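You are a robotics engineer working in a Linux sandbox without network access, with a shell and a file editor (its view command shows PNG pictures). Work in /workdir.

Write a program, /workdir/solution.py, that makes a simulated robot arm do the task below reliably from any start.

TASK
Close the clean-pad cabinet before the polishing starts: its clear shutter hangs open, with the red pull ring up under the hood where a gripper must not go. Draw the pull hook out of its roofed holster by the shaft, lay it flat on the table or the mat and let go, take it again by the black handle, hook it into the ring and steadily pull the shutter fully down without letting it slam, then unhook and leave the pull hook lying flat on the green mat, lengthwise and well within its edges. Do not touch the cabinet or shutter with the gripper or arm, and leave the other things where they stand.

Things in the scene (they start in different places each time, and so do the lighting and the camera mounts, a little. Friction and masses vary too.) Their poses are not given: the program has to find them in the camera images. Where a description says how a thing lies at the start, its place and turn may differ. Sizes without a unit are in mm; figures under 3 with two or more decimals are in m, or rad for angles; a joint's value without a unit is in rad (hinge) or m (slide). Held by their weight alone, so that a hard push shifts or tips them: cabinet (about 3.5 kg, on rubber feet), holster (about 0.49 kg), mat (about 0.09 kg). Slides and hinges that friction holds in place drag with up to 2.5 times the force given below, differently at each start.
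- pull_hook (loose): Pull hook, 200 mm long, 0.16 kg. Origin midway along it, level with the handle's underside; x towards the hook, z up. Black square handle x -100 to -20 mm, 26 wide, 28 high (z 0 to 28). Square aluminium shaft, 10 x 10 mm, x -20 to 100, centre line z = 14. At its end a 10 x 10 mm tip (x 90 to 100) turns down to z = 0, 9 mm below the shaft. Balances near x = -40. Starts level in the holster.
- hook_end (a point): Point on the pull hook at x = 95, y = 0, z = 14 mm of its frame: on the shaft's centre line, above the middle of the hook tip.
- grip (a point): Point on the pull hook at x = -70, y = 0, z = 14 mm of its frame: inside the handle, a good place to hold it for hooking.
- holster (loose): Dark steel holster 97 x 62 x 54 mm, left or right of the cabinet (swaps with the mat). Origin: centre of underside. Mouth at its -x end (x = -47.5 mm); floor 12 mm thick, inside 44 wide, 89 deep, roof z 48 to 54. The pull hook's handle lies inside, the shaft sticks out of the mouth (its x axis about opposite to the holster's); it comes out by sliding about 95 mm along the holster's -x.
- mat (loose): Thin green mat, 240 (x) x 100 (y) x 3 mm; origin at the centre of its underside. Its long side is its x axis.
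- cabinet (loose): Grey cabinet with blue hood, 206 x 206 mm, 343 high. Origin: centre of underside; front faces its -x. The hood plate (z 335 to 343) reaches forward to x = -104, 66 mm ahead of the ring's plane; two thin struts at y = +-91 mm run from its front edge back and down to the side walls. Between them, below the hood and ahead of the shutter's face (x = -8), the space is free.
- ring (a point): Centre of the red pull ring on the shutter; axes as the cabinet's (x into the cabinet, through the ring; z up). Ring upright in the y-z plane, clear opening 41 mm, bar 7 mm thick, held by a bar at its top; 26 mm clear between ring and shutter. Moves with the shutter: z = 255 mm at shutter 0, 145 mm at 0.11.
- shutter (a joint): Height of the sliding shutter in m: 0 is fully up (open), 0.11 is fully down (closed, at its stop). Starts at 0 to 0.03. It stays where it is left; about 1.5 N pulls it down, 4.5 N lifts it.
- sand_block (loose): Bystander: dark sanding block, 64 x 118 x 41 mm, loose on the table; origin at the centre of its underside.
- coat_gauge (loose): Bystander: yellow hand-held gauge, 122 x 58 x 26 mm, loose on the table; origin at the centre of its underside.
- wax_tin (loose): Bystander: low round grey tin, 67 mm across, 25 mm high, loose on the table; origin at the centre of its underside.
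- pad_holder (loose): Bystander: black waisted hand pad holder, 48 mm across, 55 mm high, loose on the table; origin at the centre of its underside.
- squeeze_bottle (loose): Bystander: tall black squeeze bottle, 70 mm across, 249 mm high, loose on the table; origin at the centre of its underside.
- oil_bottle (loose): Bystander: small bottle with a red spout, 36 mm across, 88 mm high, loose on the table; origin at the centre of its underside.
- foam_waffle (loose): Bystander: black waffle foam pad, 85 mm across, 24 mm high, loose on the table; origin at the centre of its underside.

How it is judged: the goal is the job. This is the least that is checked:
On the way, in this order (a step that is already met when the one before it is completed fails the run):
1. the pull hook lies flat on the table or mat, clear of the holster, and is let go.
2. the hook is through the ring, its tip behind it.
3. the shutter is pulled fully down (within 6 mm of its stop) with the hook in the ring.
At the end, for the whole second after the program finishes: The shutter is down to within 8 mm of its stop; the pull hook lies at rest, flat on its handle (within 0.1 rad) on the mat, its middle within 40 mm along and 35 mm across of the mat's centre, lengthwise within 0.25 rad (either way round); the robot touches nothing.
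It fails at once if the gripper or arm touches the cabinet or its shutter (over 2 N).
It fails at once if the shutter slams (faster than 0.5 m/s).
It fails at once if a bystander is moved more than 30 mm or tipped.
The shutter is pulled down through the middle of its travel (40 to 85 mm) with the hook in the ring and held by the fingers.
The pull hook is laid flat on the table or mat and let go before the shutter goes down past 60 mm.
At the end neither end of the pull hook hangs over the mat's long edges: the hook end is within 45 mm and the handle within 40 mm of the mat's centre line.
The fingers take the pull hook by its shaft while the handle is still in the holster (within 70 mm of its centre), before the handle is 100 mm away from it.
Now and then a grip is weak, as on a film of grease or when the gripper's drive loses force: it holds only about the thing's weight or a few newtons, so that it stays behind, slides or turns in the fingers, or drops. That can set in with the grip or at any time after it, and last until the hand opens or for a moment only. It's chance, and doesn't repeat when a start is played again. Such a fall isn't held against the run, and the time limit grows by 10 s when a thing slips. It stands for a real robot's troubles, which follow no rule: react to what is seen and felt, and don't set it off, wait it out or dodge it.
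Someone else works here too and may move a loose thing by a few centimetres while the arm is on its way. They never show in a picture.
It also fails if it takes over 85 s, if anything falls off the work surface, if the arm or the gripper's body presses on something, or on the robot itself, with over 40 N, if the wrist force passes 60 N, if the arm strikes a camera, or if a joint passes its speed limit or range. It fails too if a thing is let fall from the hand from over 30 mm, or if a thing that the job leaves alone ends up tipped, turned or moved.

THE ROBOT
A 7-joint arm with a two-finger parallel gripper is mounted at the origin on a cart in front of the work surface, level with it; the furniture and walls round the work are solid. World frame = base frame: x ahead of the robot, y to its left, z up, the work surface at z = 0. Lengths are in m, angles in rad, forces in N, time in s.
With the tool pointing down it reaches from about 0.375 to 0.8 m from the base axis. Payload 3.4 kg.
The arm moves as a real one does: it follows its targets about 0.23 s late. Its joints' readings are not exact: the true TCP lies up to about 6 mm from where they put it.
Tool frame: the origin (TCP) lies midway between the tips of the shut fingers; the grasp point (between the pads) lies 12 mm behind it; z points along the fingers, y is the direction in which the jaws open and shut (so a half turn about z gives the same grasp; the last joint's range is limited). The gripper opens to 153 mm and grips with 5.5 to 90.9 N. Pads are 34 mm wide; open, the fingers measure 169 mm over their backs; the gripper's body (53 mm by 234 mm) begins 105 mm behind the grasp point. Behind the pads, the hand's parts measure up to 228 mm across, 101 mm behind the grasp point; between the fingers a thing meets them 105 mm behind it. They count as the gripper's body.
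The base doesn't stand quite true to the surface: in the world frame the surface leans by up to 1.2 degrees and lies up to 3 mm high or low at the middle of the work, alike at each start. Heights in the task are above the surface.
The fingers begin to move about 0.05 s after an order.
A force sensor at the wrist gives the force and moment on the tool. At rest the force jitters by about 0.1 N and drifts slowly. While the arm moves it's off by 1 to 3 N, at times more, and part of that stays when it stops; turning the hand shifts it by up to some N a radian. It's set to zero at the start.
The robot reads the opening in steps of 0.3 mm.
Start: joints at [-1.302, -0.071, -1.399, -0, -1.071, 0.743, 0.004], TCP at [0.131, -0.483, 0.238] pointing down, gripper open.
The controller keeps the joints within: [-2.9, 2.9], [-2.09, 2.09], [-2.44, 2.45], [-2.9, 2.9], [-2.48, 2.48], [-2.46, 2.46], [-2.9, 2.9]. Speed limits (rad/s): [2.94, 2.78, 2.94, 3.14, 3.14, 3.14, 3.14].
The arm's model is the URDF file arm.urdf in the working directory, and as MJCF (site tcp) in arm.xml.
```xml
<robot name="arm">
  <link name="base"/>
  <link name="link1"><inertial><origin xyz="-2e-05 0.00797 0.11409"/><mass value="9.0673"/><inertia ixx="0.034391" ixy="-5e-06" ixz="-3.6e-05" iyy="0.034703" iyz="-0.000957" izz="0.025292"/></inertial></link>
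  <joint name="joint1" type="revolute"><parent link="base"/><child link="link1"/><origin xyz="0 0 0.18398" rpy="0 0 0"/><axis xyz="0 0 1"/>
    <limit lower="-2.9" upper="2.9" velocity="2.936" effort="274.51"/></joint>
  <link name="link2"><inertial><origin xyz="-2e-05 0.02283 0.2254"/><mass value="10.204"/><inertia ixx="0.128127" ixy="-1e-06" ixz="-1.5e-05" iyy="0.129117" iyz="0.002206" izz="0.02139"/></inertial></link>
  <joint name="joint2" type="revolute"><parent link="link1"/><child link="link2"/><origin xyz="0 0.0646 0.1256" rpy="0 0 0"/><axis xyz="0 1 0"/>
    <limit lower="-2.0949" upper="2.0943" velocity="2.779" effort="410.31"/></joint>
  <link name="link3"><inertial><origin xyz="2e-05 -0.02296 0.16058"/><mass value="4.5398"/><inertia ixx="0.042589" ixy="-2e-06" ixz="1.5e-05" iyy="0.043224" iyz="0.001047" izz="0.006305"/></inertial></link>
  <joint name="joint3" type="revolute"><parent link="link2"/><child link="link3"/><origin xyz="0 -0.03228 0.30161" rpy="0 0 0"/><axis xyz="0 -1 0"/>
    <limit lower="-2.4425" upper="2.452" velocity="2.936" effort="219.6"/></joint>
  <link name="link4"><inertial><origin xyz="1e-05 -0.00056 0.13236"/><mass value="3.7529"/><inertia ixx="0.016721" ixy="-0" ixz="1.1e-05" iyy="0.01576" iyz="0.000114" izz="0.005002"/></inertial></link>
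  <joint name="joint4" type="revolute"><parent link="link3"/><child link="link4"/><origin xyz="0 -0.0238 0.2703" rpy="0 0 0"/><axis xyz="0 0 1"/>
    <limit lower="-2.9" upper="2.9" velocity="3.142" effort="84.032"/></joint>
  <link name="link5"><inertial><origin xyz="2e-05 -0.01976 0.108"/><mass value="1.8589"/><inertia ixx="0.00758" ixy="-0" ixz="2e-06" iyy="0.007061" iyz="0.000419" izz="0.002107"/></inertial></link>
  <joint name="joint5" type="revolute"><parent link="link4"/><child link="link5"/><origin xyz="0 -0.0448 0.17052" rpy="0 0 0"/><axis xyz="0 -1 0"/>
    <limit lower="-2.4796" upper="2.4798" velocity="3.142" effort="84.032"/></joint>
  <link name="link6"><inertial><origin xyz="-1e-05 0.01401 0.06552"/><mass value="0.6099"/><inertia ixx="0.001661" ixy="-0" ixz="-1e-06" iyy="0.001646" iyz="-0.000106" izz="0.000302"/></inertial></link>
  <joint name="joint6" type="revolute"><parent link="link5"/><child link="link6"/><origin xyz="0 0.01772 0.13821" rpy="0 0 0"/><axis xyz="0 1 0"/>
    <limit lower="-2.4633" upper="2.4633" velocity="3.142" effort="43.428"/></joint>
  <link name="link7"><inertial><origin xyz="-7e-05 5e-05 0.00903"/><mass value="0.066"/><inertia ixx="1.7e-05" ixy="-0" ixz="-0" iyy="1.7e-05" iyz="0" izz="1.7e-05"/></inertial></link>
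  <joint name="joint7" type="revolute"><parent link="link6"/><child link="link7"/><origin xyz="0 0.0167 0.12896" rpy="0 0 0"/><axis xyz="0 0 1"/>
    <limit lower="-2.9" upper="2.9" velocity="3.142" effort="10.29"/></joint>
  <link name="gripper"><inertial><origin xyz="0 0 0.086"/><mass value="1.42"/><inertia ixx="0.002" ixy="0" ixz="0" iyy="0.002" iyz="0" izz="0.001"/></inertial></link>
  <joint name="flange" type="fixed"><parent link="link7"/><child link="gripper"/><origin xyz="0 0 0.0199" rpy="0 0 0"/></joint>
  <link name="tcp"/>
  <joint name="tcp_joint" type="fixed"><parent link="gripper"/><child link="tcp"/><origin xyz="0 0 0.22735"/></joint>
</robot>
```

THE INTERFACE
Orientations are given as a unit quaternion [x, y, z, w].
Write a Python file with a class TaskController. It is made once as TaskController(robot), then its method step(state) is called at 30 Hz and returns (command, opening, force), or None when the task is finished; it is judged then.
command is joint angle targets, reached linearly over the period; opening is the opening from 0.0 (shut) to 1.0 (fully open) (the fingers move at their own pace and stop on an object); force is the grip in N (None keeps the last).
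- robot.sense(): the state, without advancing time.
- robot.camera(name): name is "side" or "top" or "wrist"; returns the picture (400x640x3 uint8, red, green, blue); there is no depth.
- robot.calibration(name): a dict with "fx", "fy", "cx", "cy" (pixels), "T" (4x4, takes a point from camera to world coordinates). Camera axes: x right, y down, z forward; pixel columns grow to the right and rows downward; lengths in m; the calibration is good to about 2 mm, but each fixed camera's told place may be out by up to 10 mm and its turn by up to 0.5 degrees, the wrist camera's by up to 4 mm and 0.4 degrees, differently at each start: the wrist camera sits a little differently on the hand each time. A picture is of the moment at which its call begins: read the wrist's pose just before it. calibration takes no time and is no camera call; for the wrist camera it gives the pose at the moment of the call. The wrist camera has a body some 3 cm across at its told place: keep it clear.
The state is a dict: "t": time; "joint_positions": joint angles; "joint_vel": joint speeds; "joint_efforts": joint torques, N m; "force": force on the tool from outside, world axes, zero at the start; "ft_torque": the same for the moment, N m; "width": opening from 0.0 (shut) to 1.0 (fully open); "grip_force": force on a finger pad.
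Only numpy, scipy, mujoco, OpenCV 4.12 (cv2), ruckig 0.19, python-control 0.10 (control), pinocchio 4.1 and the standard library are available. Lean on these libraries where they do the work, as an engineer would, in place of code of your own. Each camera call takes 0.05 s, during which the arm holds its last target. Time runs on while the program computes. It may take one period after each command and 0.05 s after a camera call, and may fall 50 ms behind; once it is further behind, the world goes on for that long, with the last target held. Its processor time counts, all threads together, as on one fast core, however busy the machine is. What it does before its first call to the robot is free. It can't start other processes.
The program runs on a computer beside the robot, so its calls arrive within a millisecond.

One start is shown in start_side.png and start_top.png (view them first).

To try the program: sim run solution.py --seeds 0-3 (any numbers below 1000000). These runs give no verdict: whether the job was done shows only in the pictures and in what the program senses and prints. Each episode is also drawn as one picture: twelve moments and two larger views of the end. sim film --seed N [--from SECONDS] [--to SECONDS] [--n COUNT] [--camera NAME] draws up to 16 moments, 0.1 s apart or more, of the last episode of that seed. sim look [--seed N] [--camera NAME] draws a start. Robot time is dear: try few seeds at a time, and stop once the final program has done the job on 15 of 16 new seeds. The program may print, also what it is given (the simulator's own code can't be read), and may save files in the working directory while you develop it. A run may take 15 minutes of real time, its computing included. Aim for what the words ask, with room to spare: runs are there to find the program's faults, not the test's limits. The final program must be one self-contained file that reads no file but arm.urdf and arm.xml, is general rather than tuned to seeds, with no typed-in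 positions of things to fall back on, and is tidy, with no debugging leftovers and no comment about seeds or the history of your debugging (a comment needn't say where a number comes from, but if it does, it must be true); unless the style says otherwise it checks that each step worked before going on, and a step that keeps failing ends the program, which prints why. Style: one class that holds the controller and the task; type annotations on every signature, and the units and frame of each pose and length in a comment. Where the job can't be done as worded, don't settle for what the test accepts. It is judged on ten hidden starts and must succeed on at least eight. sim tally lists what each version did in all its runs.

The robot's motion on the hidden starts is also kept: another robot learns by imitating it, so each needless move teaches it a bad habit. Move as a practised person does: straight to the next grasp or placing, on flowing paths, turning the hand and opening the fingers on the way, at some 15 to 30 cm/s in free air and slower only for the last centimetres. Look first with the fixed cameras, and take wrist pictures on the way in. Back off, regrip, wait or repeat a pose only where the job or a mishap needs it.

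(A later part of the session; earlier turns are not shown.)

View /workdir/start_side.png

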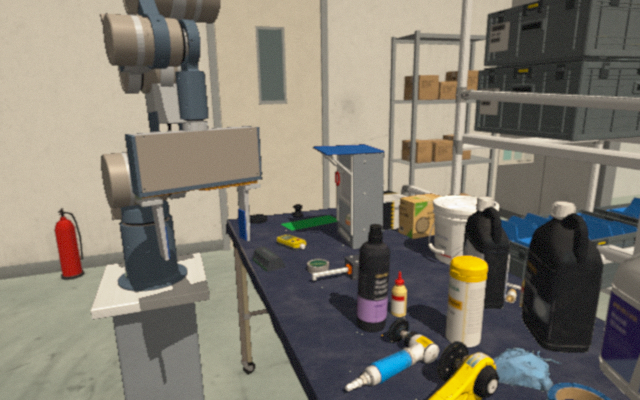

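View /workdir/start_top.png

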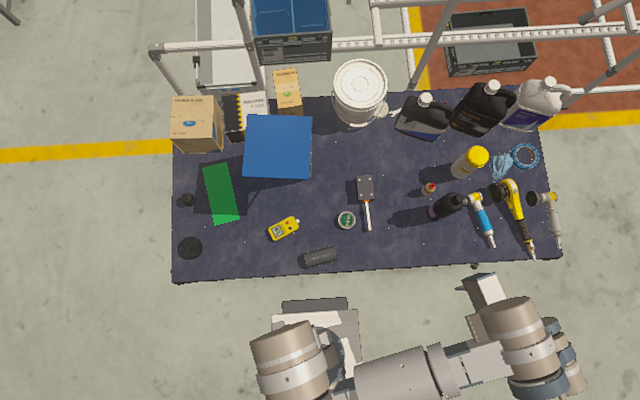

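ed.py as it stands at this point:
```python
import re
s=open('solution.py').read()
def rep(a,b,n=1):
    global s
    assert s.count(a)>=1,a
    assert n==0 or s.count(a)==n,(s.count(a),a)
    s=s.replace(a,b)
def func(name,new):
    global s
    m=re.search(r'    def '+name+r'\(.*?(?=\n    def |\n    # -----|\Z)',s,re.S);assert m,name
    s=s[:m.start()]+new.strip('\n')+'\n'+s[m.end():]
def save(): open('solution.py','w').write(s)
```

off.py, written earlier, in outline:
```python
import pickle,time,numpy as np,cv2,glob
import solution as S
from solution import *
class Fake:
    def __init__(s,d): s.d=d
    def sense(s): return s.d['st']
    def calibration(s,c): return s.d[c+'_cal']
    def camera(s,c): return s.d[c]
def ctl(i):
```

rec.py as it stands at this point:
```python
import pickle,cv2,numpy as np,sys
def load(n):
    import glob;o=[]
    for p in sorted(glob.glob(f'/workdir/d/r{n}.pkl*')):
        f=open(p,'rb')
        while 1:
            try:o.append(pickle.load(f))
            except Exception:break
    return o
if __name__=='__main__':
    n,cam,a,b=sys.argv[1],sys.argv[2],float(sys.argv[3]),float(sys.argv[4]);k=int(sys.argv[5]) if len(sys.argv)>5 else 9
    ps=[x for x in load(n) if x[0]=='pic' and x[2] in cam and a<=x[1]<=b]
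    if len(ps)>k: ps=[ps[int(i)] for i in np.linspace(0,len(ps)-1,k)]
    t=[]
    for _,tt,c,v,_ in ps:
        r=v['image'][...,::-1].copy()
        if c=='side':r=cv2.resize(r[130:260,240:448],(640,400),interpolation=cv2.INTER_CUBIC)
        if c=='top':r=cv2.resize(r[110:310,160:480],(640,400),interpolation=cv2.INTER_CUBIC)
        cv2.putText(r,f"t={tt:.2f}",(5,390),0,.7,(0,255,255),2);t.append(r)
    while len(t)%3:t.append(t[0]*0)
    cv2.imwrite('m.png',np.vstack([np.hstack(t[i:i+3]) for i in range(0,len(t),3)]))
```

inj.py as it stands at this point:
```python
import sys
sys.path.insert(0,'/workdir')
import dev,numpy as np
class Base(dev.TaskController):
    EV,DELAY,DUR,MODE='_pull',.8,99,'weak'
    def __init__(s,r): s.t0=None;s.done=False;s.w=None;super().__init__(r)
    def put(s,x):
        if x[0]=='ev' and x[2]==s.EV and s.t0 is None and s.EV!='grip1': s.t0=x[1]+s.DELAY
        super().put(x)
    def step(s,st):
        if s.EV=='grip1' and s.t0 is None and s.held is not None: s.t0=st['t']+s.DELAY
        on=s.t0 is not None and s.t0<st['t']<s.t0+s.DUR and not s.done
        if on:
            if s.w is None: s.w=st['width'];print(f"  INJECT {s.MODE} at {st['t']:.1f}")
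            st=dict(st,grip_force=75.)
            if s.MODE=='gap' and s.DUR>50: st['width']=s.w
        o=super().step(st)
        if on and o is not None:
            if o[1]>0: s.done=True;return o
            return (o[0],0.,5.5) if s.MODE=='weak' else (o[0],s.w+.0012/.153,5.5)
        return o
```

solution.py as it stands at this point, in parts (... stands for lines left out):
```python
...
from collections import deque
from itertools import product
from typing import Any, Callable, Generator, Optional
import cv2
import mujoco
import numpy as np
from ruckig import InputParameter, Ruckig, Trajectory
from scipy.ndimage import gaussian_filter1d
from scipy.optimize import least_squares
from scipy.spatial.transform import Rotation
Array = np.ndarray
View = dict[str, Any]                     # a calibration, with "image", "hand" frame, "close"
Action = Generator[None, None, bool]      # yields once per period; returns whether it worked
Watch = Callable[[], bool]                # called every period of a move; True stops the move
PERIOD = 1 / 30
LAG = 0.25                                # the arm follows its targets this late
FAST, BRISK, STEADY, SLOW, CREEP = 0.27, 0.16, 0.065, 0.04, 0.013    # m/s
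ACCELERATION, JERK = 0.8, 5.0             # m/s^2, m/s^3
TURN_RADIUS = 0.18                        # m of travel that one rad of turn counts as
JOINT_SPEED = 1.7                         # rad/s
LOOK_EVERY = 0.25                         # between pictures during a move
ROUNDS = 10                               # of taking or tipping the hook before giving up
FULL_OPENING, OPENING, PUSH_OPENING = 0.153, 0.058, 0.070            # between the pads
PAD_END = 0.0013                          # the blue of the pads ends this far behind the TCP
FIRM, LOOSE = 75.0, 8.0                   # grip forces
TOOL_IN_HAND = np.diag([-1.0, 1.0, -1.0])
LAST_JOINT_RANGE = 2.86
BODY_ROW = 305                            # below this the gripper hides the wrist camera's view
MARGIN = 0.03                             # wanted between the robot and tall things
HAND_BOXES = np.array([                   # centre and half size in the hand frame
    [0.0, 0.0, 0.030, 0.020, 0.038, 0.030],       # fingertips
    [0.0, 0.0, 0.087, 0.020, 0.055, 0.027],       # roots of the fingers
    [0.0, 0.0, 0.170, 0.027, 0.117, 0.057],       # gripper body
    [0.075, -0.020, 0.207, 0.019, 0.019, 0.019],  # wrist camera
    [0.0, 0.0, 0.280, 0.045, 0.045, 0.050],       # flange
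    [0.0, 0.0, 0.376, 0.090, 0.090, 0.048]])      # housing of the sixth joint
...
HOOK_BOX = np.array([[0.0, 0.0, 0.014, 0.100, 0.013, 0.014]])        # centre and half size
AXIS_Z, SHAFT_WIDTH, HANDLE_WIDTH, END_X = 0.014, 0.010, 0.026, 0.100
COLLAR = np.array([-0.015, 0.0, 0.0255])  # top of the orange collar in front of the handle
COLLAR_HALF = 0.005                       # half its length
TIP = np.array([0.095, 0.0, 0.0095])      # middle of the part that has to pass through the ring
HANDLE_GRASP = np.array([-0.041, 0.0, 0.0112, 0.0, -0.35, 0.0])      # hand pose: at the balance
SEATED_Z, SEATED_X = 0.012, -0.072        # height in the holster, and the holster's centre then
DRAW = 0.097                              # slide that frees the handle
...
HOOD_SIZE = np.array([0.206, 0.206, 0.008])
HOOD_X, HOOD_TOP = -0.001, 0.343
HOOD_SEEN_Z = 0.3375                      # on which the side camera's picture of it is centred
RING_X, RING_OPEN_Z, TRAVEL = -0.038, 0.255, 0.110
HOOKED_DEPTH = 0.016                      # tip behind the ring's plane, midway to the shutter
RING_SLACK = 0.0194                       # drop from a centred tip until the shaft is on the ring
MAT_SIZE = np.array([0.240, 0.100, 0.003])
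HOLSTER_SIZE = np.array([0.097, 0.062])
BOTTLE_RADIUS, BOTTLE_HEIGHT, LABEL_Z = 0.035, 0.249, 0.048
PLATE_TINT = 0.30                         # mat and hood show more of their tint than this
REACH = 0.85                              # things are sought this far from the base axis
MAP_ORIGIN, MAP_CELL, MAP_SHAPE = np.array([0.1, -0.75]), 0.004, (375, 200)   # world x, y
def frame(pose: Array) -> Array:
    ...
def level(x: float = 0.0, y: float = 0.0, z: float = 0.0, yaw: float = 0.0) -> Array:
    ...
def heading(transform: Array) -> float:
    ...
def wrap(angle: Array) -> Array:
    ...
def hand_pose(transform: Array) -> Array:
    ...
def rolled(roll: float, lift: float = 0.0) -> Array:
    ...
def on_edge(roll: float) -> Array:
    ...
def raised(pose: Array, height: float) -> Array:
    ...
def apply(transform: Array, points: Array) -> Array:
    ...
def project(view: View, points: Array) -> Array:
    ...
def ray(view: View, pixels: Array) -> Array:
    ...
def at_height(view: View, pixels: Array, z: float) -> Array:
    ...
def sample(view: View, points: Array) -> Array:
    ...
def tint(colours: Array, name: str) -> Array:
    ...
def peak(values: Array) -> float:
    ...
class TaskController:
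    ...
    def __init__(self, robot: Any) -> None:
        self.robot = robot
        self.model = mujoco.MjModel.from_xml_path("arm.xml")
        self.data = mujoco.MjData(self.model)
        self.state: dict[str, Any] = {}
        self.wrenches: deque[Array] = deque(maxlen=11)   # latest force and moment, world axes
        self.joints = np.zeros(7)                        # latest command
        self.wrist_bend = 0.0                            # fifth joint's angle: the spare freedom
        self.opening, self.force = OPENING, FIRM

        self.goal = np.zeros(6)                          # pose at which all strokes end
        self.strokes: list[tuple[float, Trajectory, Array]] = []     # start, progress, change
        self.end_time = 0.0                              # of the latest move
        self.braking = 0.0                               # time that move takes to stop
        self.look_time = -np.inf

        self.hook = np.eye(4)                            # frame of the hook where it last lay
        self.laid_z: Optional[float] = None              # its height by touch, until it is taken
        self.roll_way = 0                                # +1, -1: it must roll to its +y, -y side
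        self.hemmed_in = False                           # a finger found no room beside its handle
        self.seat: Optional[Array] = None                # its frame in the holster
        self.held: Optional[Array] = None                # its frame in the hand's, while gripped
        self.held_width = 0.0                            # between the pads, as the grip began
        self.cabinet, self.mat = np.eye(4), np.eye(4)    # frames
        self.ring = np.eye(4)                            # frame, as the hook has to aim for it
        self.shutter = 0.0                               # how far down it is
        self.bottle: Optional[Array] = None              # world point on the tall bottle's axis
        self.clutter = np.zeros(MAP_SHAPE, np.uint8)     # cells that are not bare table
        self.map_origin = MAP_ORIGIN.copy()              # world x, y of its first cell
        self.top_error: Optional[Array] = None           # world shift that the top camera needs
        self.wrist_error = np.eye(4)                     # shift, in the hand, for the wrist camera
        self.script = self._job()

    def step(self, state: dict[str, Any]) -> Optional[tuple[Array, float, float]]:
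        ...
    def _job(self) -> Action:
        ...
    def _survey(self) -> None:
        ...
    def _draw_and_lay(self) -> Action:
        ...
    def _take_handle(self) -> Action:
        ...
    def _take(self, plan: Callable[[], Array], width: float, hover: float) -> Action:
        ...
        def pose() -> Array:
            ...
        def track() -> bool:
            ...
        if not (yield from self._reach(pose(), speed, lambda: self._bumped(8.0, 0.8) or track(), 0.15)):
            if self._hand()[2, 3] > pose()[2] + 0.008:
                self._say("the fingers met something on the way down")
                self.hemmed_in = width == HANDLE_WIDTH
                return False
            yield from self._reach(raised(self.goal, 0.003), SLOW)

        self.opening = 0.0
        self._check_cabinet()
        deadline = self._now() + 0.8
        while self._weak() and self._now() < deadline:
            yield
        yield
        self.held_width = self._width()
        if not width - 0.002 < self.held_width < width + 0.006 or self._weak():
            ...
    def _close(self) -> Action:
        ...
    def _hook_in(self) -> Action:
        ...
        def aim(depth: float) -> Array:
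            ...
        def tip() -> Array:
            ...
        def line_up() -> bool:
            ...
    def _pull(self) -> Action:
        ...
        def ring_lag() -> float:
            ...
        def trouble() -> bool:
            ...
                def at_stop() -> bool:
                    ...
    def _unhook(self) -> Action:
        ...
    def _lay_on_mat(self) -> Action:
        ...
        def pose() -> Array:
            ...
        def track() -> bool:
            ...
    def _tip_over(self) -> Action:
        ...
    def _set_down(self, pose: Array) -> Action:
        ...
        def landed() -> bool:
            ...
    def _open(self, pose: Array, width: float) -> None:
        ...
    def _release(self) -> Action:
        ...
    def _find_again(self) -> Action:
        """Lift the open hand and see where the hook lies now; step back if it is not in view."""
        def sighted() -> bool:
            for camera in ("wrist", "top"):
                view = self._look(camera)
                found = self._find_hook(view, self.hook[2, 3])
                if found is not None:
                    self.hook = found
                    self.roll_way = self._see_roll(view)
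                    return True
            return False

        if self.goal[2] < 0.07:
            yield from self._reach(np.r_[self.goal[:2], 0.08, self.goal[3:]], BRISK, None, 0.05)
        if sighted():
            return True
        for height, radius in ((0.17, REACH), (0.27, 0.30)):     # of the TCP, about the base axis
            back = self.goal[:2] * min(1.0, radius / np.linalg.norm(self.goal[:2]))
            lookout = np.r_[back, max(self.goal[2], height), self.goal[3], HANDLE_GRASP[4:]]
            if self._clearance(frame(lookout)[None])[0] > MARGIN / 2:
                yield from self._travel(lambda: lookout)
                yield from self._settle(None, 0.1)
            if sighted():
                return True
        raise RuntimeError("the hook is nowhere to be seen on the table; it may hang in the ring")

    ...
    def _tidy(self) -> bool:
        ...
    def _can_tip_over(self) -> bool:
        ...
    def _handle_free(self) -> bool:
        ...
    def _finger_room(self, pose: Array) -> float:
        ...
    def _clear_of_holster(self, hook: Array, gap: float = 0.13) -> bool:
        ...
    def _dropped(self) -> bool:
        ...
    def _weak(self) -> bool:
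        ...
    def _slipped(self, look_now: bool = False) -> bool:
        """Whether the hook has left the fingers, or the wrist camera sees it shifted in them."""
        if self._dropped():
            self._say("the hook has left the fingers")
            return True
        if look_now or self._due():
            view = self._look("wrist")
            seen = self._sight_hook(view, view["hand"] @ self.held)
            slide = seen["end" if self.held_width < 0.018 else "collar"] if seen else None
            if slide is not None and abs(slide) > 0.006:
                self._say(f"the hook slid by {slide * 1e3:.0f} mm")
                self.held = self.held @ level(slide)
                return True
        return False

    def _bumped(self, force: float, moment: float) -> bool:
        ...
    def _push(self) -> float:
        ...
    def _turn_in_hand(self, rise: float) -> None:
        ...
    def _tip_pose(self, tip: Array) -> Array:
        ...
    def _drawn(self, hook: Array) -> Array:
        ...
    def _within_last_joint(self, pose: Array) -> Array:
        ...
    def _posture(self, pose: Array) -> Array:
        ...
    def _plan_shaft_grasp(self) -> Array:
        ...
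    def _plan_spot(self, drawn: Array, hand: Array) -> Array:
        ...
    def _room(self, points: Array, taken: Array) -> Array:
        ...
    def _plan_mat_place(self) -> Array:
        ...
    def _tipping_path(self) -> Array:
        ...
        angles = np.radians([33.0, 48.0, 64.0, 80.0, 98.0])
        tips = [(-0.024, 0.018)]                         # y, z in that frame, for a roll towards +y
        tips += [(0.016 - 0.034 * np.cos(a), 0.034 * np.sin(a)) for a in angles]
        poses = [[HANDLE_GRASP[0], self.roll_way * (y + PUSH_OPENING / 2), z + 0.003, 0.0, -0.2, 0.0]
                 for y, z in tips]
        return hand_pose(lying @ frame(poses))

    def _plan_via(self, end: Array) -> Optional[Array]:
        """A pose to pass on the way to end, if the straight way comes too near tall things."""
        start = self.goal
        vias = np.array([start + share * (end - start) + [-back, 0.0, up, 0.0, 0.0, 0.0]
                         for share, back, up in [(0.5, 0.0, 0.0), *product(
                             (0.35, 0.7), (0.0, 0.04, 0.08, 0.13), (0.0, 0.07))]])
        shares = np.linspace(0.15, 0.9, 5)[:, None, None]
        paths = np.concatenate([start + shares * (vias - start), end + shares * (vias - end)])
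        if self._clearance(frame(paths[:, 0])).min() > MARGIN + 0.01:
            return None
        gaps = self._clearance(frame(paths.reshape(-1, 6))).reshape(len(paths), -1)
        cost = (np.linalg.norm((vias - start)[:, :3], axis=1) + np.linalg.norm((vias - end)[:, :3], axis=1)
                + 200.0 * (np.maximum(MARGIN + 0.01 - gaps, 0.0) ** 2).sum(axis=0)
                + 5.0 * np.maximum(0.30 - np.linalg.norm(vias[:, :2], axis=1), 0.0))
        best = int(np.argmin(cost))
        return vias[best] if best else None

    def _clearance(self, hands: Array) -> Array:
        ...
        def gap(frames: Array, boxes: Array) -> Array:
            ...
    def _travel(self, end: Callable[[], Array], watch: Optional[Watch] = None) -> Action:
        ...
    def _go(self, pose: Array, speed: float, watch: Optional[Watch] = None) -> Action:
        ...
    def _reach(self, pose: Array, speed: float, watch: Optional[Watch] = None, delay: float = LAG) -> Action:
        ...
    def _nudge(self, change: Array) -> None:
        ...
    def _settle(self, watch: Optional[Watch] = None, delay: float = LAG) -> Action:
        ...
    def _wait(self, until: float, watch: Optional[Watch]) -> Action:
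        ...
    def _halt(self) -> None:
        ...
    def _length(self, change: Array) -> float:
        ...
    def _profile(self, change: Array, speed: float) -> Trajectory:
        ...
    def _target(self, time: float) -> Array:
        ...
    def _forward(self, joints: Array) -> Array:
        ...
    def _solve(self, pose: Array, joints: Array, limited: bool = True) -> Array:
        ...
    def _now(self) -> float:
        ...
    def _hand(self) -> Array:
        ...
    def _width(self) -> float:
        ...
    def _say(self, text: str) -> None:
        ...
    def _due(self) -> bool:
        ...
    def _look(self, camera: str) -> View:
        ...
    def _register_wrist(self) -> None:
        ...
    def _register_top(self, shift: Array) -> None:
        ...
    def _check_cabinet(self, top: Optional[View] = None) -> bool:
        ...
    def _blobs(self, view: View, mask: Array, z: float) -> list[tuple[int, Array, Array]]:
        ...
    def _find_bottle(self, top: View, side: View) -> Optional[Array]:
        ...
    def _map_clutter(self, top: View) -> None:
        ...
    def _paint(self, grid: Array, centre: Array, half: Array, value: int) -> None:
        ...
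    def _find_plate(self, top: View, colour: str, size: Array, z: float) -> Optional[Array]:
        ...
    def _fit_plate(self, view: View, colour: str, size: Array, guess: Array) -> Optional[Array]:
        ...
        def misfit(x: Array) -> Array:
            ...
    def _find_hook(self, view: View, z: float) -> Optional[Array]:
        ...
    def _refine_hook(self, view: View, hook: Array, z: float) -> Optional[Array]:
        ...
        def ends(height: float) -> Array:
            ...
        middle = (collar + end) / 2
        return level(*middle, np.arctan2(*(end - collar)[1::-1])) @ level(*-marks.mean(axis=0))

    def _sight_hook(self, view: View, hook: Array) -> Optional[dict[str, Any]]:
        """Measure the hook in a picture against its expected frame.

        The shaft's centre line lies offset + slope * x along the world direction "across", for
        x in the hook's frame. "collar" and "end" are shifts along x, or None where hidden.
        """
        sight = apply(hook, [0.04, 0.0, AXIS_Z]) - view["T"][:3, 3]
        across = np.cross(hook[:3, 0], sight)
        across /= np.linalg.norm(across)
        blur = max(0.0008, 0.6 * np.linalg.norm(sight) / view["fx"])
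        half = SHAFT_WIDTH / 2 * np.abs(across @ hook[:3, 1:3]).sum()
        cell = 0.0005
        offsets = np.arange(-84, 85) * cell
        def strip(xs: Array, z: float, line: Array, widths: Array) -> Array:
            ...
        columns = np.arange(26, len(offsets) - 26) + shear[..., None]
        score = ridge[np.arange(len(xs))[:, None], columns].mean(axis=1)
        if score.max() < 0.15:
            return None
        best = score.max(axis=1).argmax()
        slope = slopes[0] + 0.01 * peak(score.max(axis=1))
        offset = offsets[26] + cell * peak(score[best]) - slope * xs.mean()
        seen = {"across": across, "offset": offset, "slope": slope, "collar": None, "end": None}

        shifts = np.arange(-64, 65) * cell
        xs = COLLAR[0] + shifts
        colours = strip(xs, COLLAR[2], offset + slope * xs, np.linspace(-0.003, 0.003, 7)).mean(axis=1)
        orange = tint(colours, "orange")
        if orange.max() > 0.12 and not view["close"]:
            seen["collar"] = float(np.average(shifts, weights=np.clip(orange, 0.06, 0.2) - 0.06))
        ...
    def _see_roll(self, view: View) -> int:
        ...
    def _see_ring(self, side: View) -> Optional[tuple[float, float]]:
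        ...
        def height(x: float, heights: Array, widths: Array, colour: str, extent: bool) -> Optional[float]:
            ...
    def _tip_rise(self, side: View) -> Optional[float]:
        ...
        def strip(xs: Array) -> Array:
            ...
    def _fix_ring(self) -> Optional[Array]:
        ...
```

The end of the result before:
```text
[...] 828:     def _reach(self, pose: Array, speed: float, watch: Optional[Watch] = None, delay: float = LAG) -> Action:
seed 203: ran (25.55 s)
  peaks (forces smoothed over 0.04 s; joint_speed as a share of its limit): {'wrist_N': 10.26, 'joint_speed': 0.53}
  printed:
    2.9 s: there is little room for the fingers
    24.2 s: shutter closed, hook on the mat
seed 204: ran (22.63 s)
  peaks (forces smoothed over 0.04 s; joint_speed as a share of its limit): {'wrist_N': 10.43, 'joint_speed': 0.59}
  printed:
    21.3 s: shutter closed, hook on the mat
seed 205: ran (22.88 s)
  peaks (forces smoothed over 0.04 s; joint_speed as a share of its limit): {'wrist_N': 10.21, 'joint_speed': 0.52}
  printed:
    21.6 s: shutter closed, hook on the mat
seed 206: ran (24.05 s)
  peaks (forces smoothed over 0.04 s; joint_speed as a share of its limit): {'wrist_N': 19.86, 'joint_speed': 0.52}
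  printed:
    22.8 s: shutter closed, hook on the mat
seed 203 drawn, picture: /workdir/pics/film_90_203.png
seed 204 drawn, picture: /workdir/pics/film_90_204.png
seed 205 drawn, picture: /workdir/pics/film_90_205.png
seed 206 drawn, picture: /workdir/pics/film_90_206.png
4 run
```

```bash
cd /workdir && md5sum solution.py; sim run solution.py --seeds 207-210; sim run solution.py --seeds 211-214
```

```text
4df3cc8a4aae20412f16fcc01015a484  solution.py
seed 207: ran (22.85 s)
  peaks (forces smoothed over 0.04 s; joint_speed as a share of its limit): {'wrist_N': 15.71, 'joint_speed': 0.5}; upsets: ['cabinet was moved 16 mm at 14.2 s']
  printed:
    21.6 s: shutter closed, hook on the mat
seed 208: ran (12.05 s)
  peaks (forces smoothed over 0.04 s; joint_speed as a share of its limit): {'wrist_N': 2.94, 'joint_speed': 0.37}
  printed:
    7.0 s: the hook has left the fingers
    7.0 s: the hook slipped or touched early on the way to the table
    10.8 s: giving up: the hook is nowhere to be seen on the table; it may hang in the ring
seed 209: ran (24.77 s)
  peaks (forces smoothed over 0.04 s; joint_speed as a share of its limit): {'wrist_N': 20.51, 'joint_speed': 0.56}
  printed:
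    23.5 s: shutter closed, hook on the mat
seed 210: ran (26.92 s)
  peaks (forces smoothed over 0.04 s; joint_speed as a share of its limit): {'wrist_N': 10.6, 'joint_speed': 0.52}
  printed:
    11.5 s: the hook has left the fingers
    25.6 s: shutter closed, hook on the mat
seed 207 drawn, picture: /workdir/pics/film_94_207.png
seed 208 drawn, picture: /workdir/pics/film_94_208.png
seed 209 drawn, picture: /workdir/pics/film_94_209.png
seed 210 drawn, picture: /workdir/pics/film_94_210.png
4 run
seed 211: ran (22.98 s)
  peaks (forces smoothed over 0.04 s; joint_speed as a share of its limit): {'wrist_N': 15.7, 'joint_speed': 0.55}
  printed:
    21.7 s: shutter closed, hook on the mat
seed 212: ran (24.02 s)
  peaks (forces smoothed over 0.04 s; joint_speed as a share of its limit): {'wrist_N': 19.75, 'joint_speed': 0.49}
  printed:
    22.7 s: shutter closed, hook on the mat
seed 213: ran (22.45 s)
  peaks (forces smoothed over 0.04 s; joint_speed as a share of its limit): {'wrist_N': 9.5, 'joint_speed': 0.53}
  printed:
    21.1 s: shutter closed, hook on the mat
seed 214: ran (23.38 s)
  peaks (forces smoothed over 0.04 s; joint_speed as a share of its limit): {'wrist_N': 20.76, 'joint_speed': 0.39}
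  printed:
    22.1 s: shutter closed, hook on the mat
seed 211 drawn, picture: /workdir/pics/film_98_211.png
seed 212 drawn, picture: /workdir/pics/film_98_212.png
seed 213 drawn, picture: /workdir/pics/film_98_213.png
seed 214 drawn, picture: /workdir/pics/film_98_214.png
4 run
```

```bash
cd /workdir && sim film --seed 208 --from 5 --to 11 --n 16 --camera wrist
```

View /workdir/pics/film_94_208.png

View /workdir/pics/part_3_208.png

```text
picture: /workdir/pics/part_3_208.png
```

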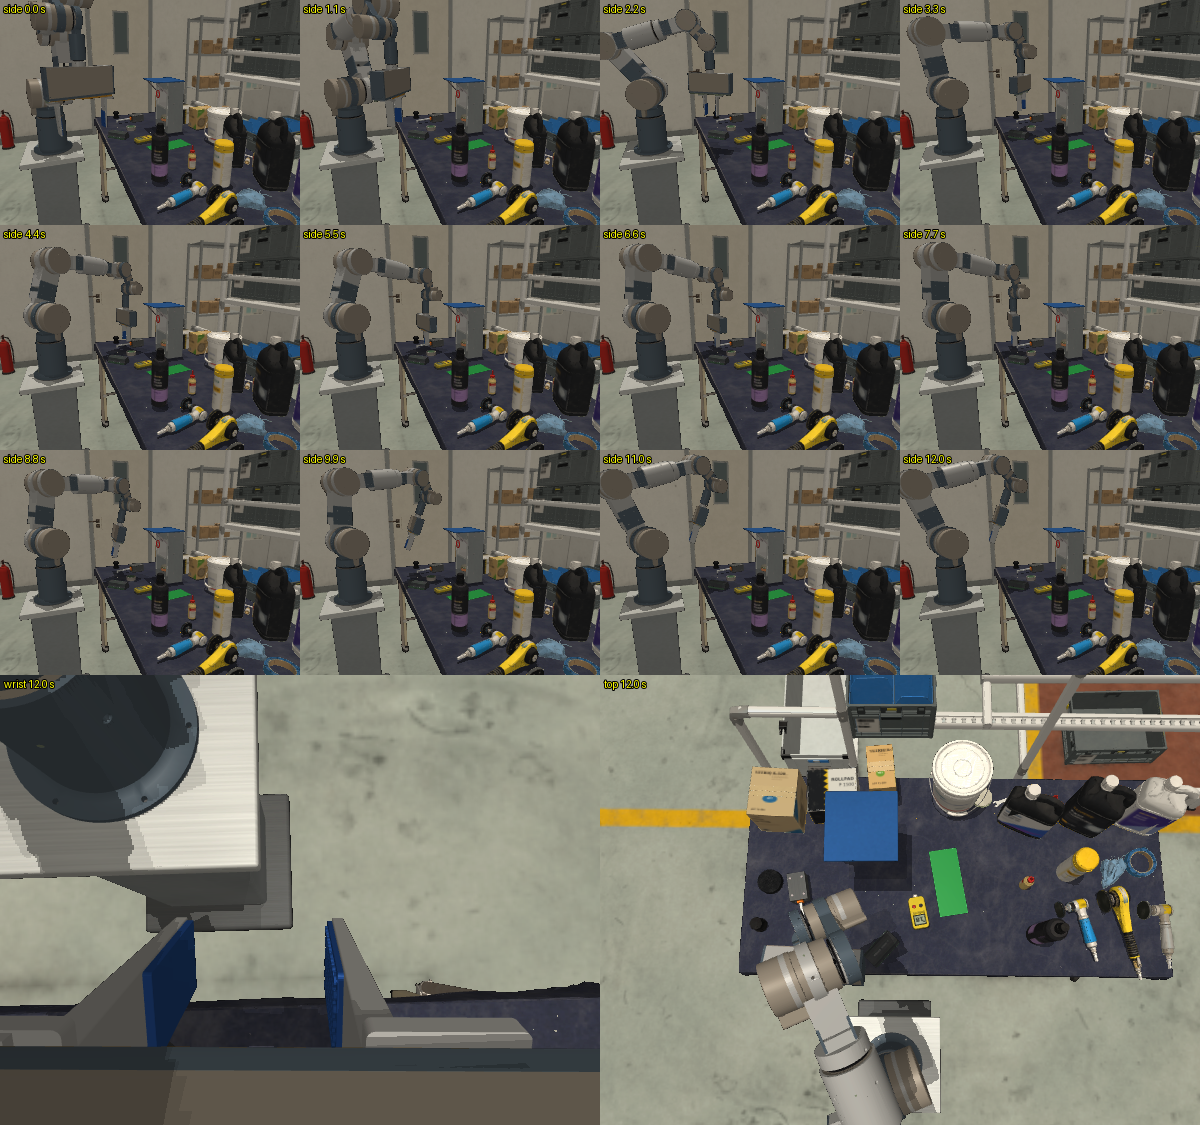

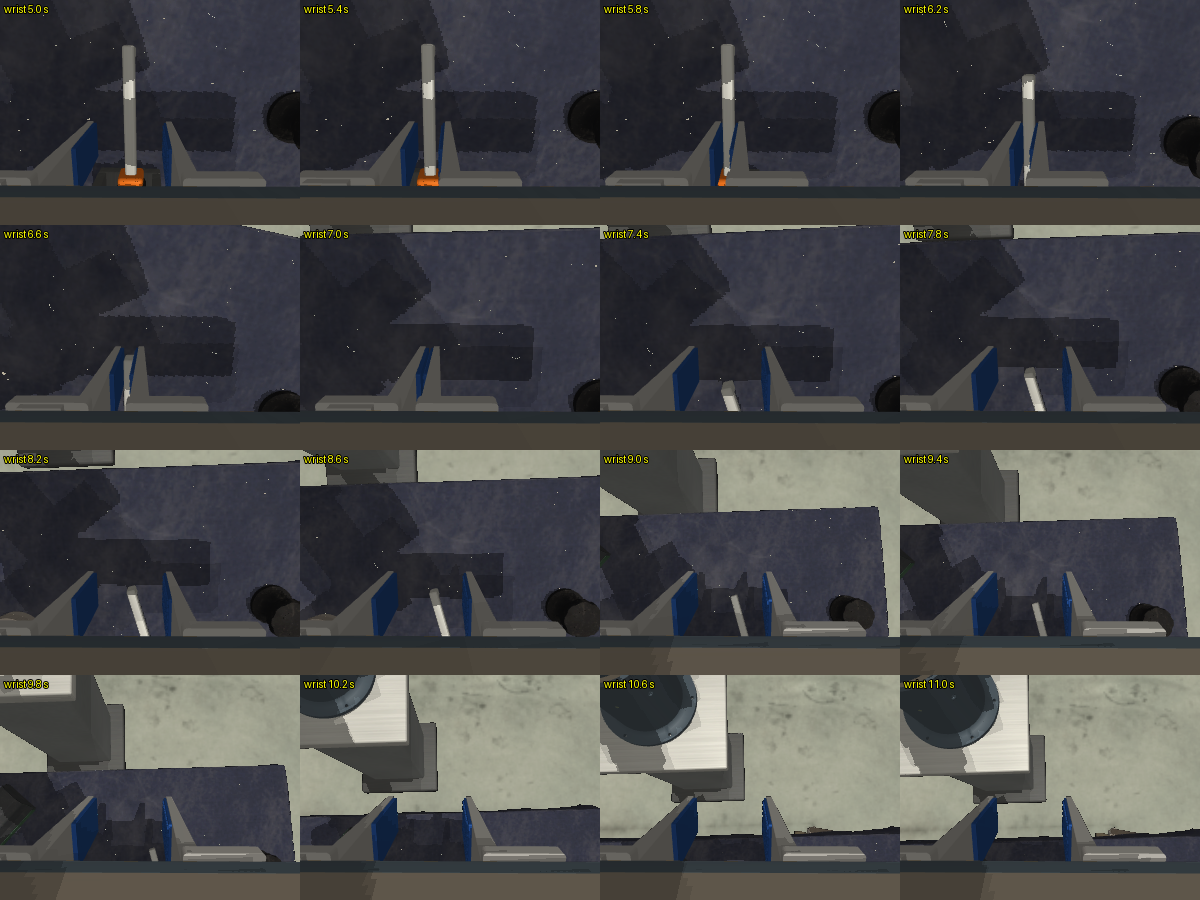

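```bash
cd /workdir && cp solution.py bak17.py && cat > e18.py <<'EOF'
from ed import *
rep('''        seen = {"across": across, "offset": offset, "slope": slope, "collar": None, "end": None}
''','''        seen = {"across": across, "offset": offset, "slope": slope, "collar": None, "end": None,
                "outer": ridge[np.arange(len(xs)), columns[best, :, score[best].argmax()]][-3:].mean()}
''')
rep('''"collar" and "end" are shifts along x, or None where hidden.
''','''"collar" and "end" are shifts along x, or None where hidden.
        "outer" is how strongly the shaft stands out just short of where it should end.
''')
rep('''            slide = seen["end" if self.held_width < 0.018 else "collar"] if seen else None
''','''            by_shaft = self.held_width < (SHAFT_WIDTH + HANDLE_WIDTH) / 2
            slide = seen["end" if by_shaft else "collar"] if seen else None
            if by_shaft and slide is None and (seen is None or seen["outer"] < 0.1):
                self._say("the hook has stayed behind")
                return True
''')
rep('''        for height, radius in ((0.17, REACH), (0.27, 0.30)):     # of the TCP, about the base axis
            back = self.goal[:2] * min(1.0, radius / np.linalg.norm(self.goal[:2]))
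            lookout = np.r_[back, max(self.goal[2], height), self.goal[3], HANDLE_GRASP[4:]]
            if self._clearance(frame(lookout)[None])[0] > MARGIN / 2:
''','''        for lookout in self._plan_lookouts():
            if self._clearance(frame(lookout)[None])[0] > MARGIN / 3:
''')
rep("step back if it is not in view","look from elsewhere if need be")
rep('''    def _plan_via(''','''    def _plan_lookouts(self) -> list[Array]:
        """Poses to seek a lost hook from: over the grasp if near, higher up, off the top camera's view."""
        bearing = np.arctan2(self.goal[1], self.goal[0])
        swing = -np.copysign(0.9, bearing)
        aside = 0.33 * np.array([np.cos(bearing + swing), np.sin(bearing + swing)])
        lookouts = [np.r_[self.goal[:2], max(self.goal[2], 0.17), self.goal[3], HANDLE_GRASP[4:]],
                    np.r_[aside, 0.25, self.goal[3] + swing, HANDLE_GRASP[4:]]]
        if np.linalg.norm(self.goal[:2] - self.grasp_pose[:2]) < 0.16:
            lookouts.insert(0, raised(self.grasp_pose, 0.10))
        return lookouts

    def _plan_via(''')
rep('''        self.opening = 0.0
''','''        self.opening, self.grasp_pose = 0.0, self.goal
''')
rep('''        self.cabinet, self.mat = np.eye(4), np.eye(4) ''','''        self.grasp_pose = np.zeros(6)                    # pose in which the fingers last shut
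        self.cabinet, self.mat = np.eye(4), np.eye(4) ''')
save()
EOF
python3 e18.py; cat > fa.py <<'EOF'
from off import *
from rec import load
import re
c=ctl(0)
for f in sorted(glob.glob('d/r*.pkl')):
    n=re.findall(r'r(\d+)',f)[0];o=[]
    for x in load(n):
        if x[0]=='pic' and x[2]=='wrist' and x[4]['held'] is not None and x[4]['held'][0,3]<0:
            v=dict(x[3]);v['image']=v['image'].astype('f4');v['close']=True
            s=c._sight_hook(v,v['hand']@x[4]['held']);s2=c._sight_hook(v,v['hand']@x[4]['held']@level(.035))
            o.append(('None' if s is None else f"{s['outer']:.1f}{'!' if s['end'] is None else ''}")+'/'+('None' if s2 is None else f"{s2['outer']:.2f}{'' if s2['end'] is None else '?'}"))
    print(n,*o)
EOF
python3 fa.py; cat iB.py iA.py
```

```text
0 1.4/0.03 1.3/0.01 1.1/-0.02 1.3/0.02 1.0/-0.01 0.9/-0.00 0.8/0.02 1.0/0.09 1.3/-0.06 1.5/0.02
20719492 1.4/0.02 1.4/-0.01 1.5/0.01 1.3/-0.06 1.4/-0.02 1.4/-0.01 1.2/-0.04
20719626 0.2/-0.12? 0.2/-0.12 0.4/-0.11 0.8/-0.04 0.9/-0.06 1.0/0.05 1.1/-0.01 1.2/0.04?
20820509 1.5/0.05 1.5/0.11 1.3/0.03 1.2/0.07 1.2/0.04 1.2/-0.02 1.1/-0.00
21029913 1.4/0.02 1.4/0.03 1.4/0.01 1.3/-0.02 1.3/-0.01
21029915
21029920 0.8/-0.03 0.7/-0.04 0.6/-0.02 0.6/0.00 0.6/0.02 0.6/0.03 0.7/0.02
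21108802 0.2/-0.07 -0.1/-0.05 0.2/-0.02 0.9/0.00 0.9/0.01 0.9/-0.01? 0.9/-0.04 0.9/-0.09 0.9/-0.01 0.8/-0.11?
21108932 1.5/0.01 1.5/-0.06 1.5/-0.02 1.5/0.07 1.5/0.04 1.4/-0.01
21113394 0.7/-0.02 1.1/-0.00 1.2/0.03 1.3/0.01 1.0/-0.10 1.1/-0.07 1.4/0.04
21114250 1.2/0.03 1.2/0.02 1.3/-0.03 1.1/-0.01 1.2/-0.02 1.3/0.00 1.2/-0.00
21331831 1.1/-0.02 1.2/-0.00 1.2/0.03 1.3/0.01 1.1/-0.02 1.0/-0.03 1.5/0.02
21332266 1.1/-0.02 1.1/-0.00 1.2/0.04 0.8/-0.01 1.0/-0.03 0.9/-0.06 1.0/-0.01 0.9/-0.03 0.9/-0.04
21333264 0.7/-0.02 1.1/-0.00 1.2/0.03 1.3/0.01 1.0/-0.02 1.0/-0.03 1.5/0.02
21334331 0.7/-0.02 1.1/-0.00 1.2/0.03 1.3/0.01 1.0/-0.02 1.0/-0.03 1.5/0.02
21525454 0.7/-0.02 1.1/-0.00 1.2/0.03 1.3/0.01 1.0/-0.02 1.0/-0.03 1.5/0.02
21526299 0.7/-0.02 1.1/-0.00 1.2/0.04 1.3/0.01 1.1/-0.12 1.2/-0.06 1.5/0.01
21527530 0.7/-0.02 1.1/-0.00 1.2/0.03 1.3/0.01 1.0/-0.02 1.0/-0.03 1.5/0.02
21528105 0.7/-0.02 1.1/-0.00 1.2/0.03 1.3/0.01 1.0/-0.02 1.0/-0.03 1.5/0.02
21768207 0.7/-0.02 1.1/-0.00 1.2/0.03 1.2/0.01 1.2/-0.01 1.0/-0.01 1.3/-0.03 1.4/-0.02
21768949 0.7/-0.02 1.1/-0.00 1.2/0.03 1.2/0.01 1.2/-0.01 1.0/-0.01 1.3/-0.03 1.4/-0.02
22031776 0.7/-0.02 1.1/-0.00 1.2/0.03 1.2/0.01 1.2/-0.01 1.0/-0.01 1.3/-0.03 1.4/-0.02
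22210467 0.9/-0.02 0.9/-0.01 0.9/0.02 0.9/-0.06 1.1/0.02 1.3/-0.01 1.2/0.00
22316627 1.1/-0.01 1.1/-0.03 1.0/-0.01 1.0/-0.01 1.0/0.00 1.4/-0.06 1.4/0.03
22988726 0.7/-0.02 1.1/-0.00 1.2/0.03 1.2/0.01 0.1!/-0.00 1.0/-0.02 1.0/-0.05 1.0/-0.03 1.0/-0.06 0.9/-0.02 0.9/-0.04
23290383 1.0/0.01 0.9/-0.01 0.7/-0.04 0.8/-0.02 0.9/0.01 1.0/-0.00 1.3/-0.00
23290421 0.7/-0.03 0.7/-0.01 0.7/-0.01 0.7/-0.05 0.8/-0.00 1.1/-0.01 1.2/0.01
import sys
sys.path.insert(0,'/workdir')
import inj
class TaskController(inj.Base):
    EV,DELAY,DUR,MODE='grip1',.7,.35,'gap'
import sys
sys.path.insert(0,'/workdir')
import inj
class TaskController(inj.Base):
    EV,DELAY,DUR,MODE='grip1',0,99,'weak'
```

```bash
cd /workdir && sed -i 's/seen\["outer"\] < 0.1/seen["outer"] < 0.2/' solution.py && cat > iI.py <<'EOF'
import sys
sys.path.insert(0,'/workdir')
import inj
class TaskController(inj.Base):
    EV,DELAY,DUR,MODE='grip1',0,99,'gap'
EOF
cat > iJ.py <<'EOF'
import sys
sys.path.insert(0,'/workdir')
import inj
class TaskController(inj.Base):
    EV,DELAY,DUR,MODE='grip1',0,99,'gap'
    blind=0
    def _slipped(s,now=False):
        if s.done: return super()._slipped(now)
        if now: s.blind=6
        return now
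    def _find_hook(s,v,z):
        r=super()._find_hook(v,z)
        if s.blind:
            s.blind-=1;print('  blind',round(s._now(),1),v['close'],r is not None);return None
        return r
EOF
sim run iI.py --seeds 208; sim run iJ.py --seeds 208
```

```text
seed 208: ran (29.22 s)
  peaks (forces smoothed over 0.04 s; joint_speed as a share of its limit): {'wrist_N': 20.82, 'joint_speed': 0.55}
  printed:
    record 24101789
      INJECT gap at 5.6
    6.3 s: the hook has stayed behind
      _draw_and_lay 0.1-6.4 False hook [ 519.   316.1   13.7 -169.6] sh 6.8 ring [656.4  84.1 248.2   0.7] w 9.7
      _find_again 6.4-8.2 True hook [ 519.3  315.3   13.4 -169.9] sh 6.8 ring [656.4  84.1 248.2   0.7] w 9.7
      _pull 20.4-23.1 True hook [408.5 277.8   2.6  98.2] sh 110.0 ring [660.7  79.9 146.    0.7] w 25.5
      _find_again 26.9-27.8 True hook [ 615.9 -195.4   -0.3    8.2] sh 110.0 ring [660.7  79.9 146.    0.7] w 25.5
    27.9 s: shutter closed, hook on the mat
seed 208 drawn, picture: /workdir/pics/film_99_208.png
1 run
seed 208: ran (35.3 s)
  peaks (forces smoothed over 0.04 s; joint_speed as a share of its limit): {'wrist_N': 20.75, 'joint_speed': 0.55}
  printed:
    record 24196260
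      INJECT gap at 5.6
      _draw_and_lay 0.1-6.5 False hook [ 519.   316.1   13.7 -169.6] sh 6.8 ring [656.4  84.1 248.2   0.7] w 9.7
      blind 7.4 True False
      blind 7.4 False False
      blind 8.3 True True
      blind 8.4 False False
      blind 9.6 True False
      blind 9.7 False False
      _find_again 6.5-12.0 True hook [ 521.3  314.3   13.7 -170.6] sh 6.8 ring [656.4  84.1 248.2   0.7] w 9.7
      _pull 26.5-29.2 True hook [408.4 278.    2.7  98.2] sh 109.7 ring [660.6  79.9 146.4   0.7] w 25.5
      _find_again 33.0-33.8 True hook [ 615.8 -195.4   -0.4    8.2] sh 109.7 ring [660.6  79.9 146.4   0.7] w 25.5
    34.0 s: shutter closed, hook on the mat
seed 208 drawn, picture: /workdir/pics/film_100_208.png
1 run
```

View /workdir/pics/film_100_208.png

```bash
cd /workdir && sim film --seed 210 --from 9.5 --to 16 --n 16 --camera wrist
```

View /workdir/pics/part_4_210.png

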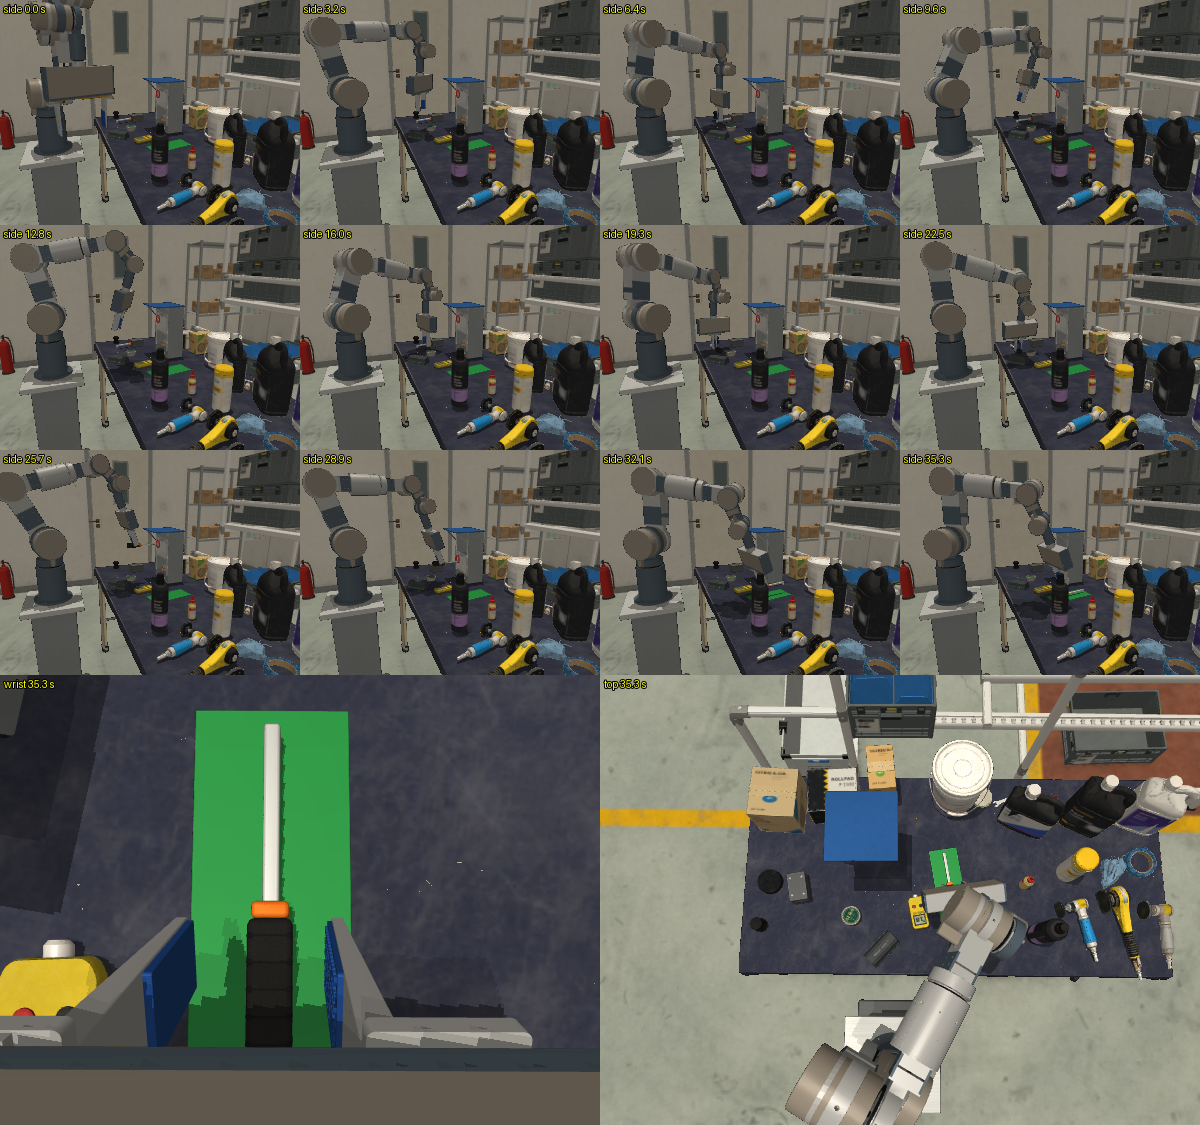

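```text
picture: /workdir/pics/part_4_210.png
```

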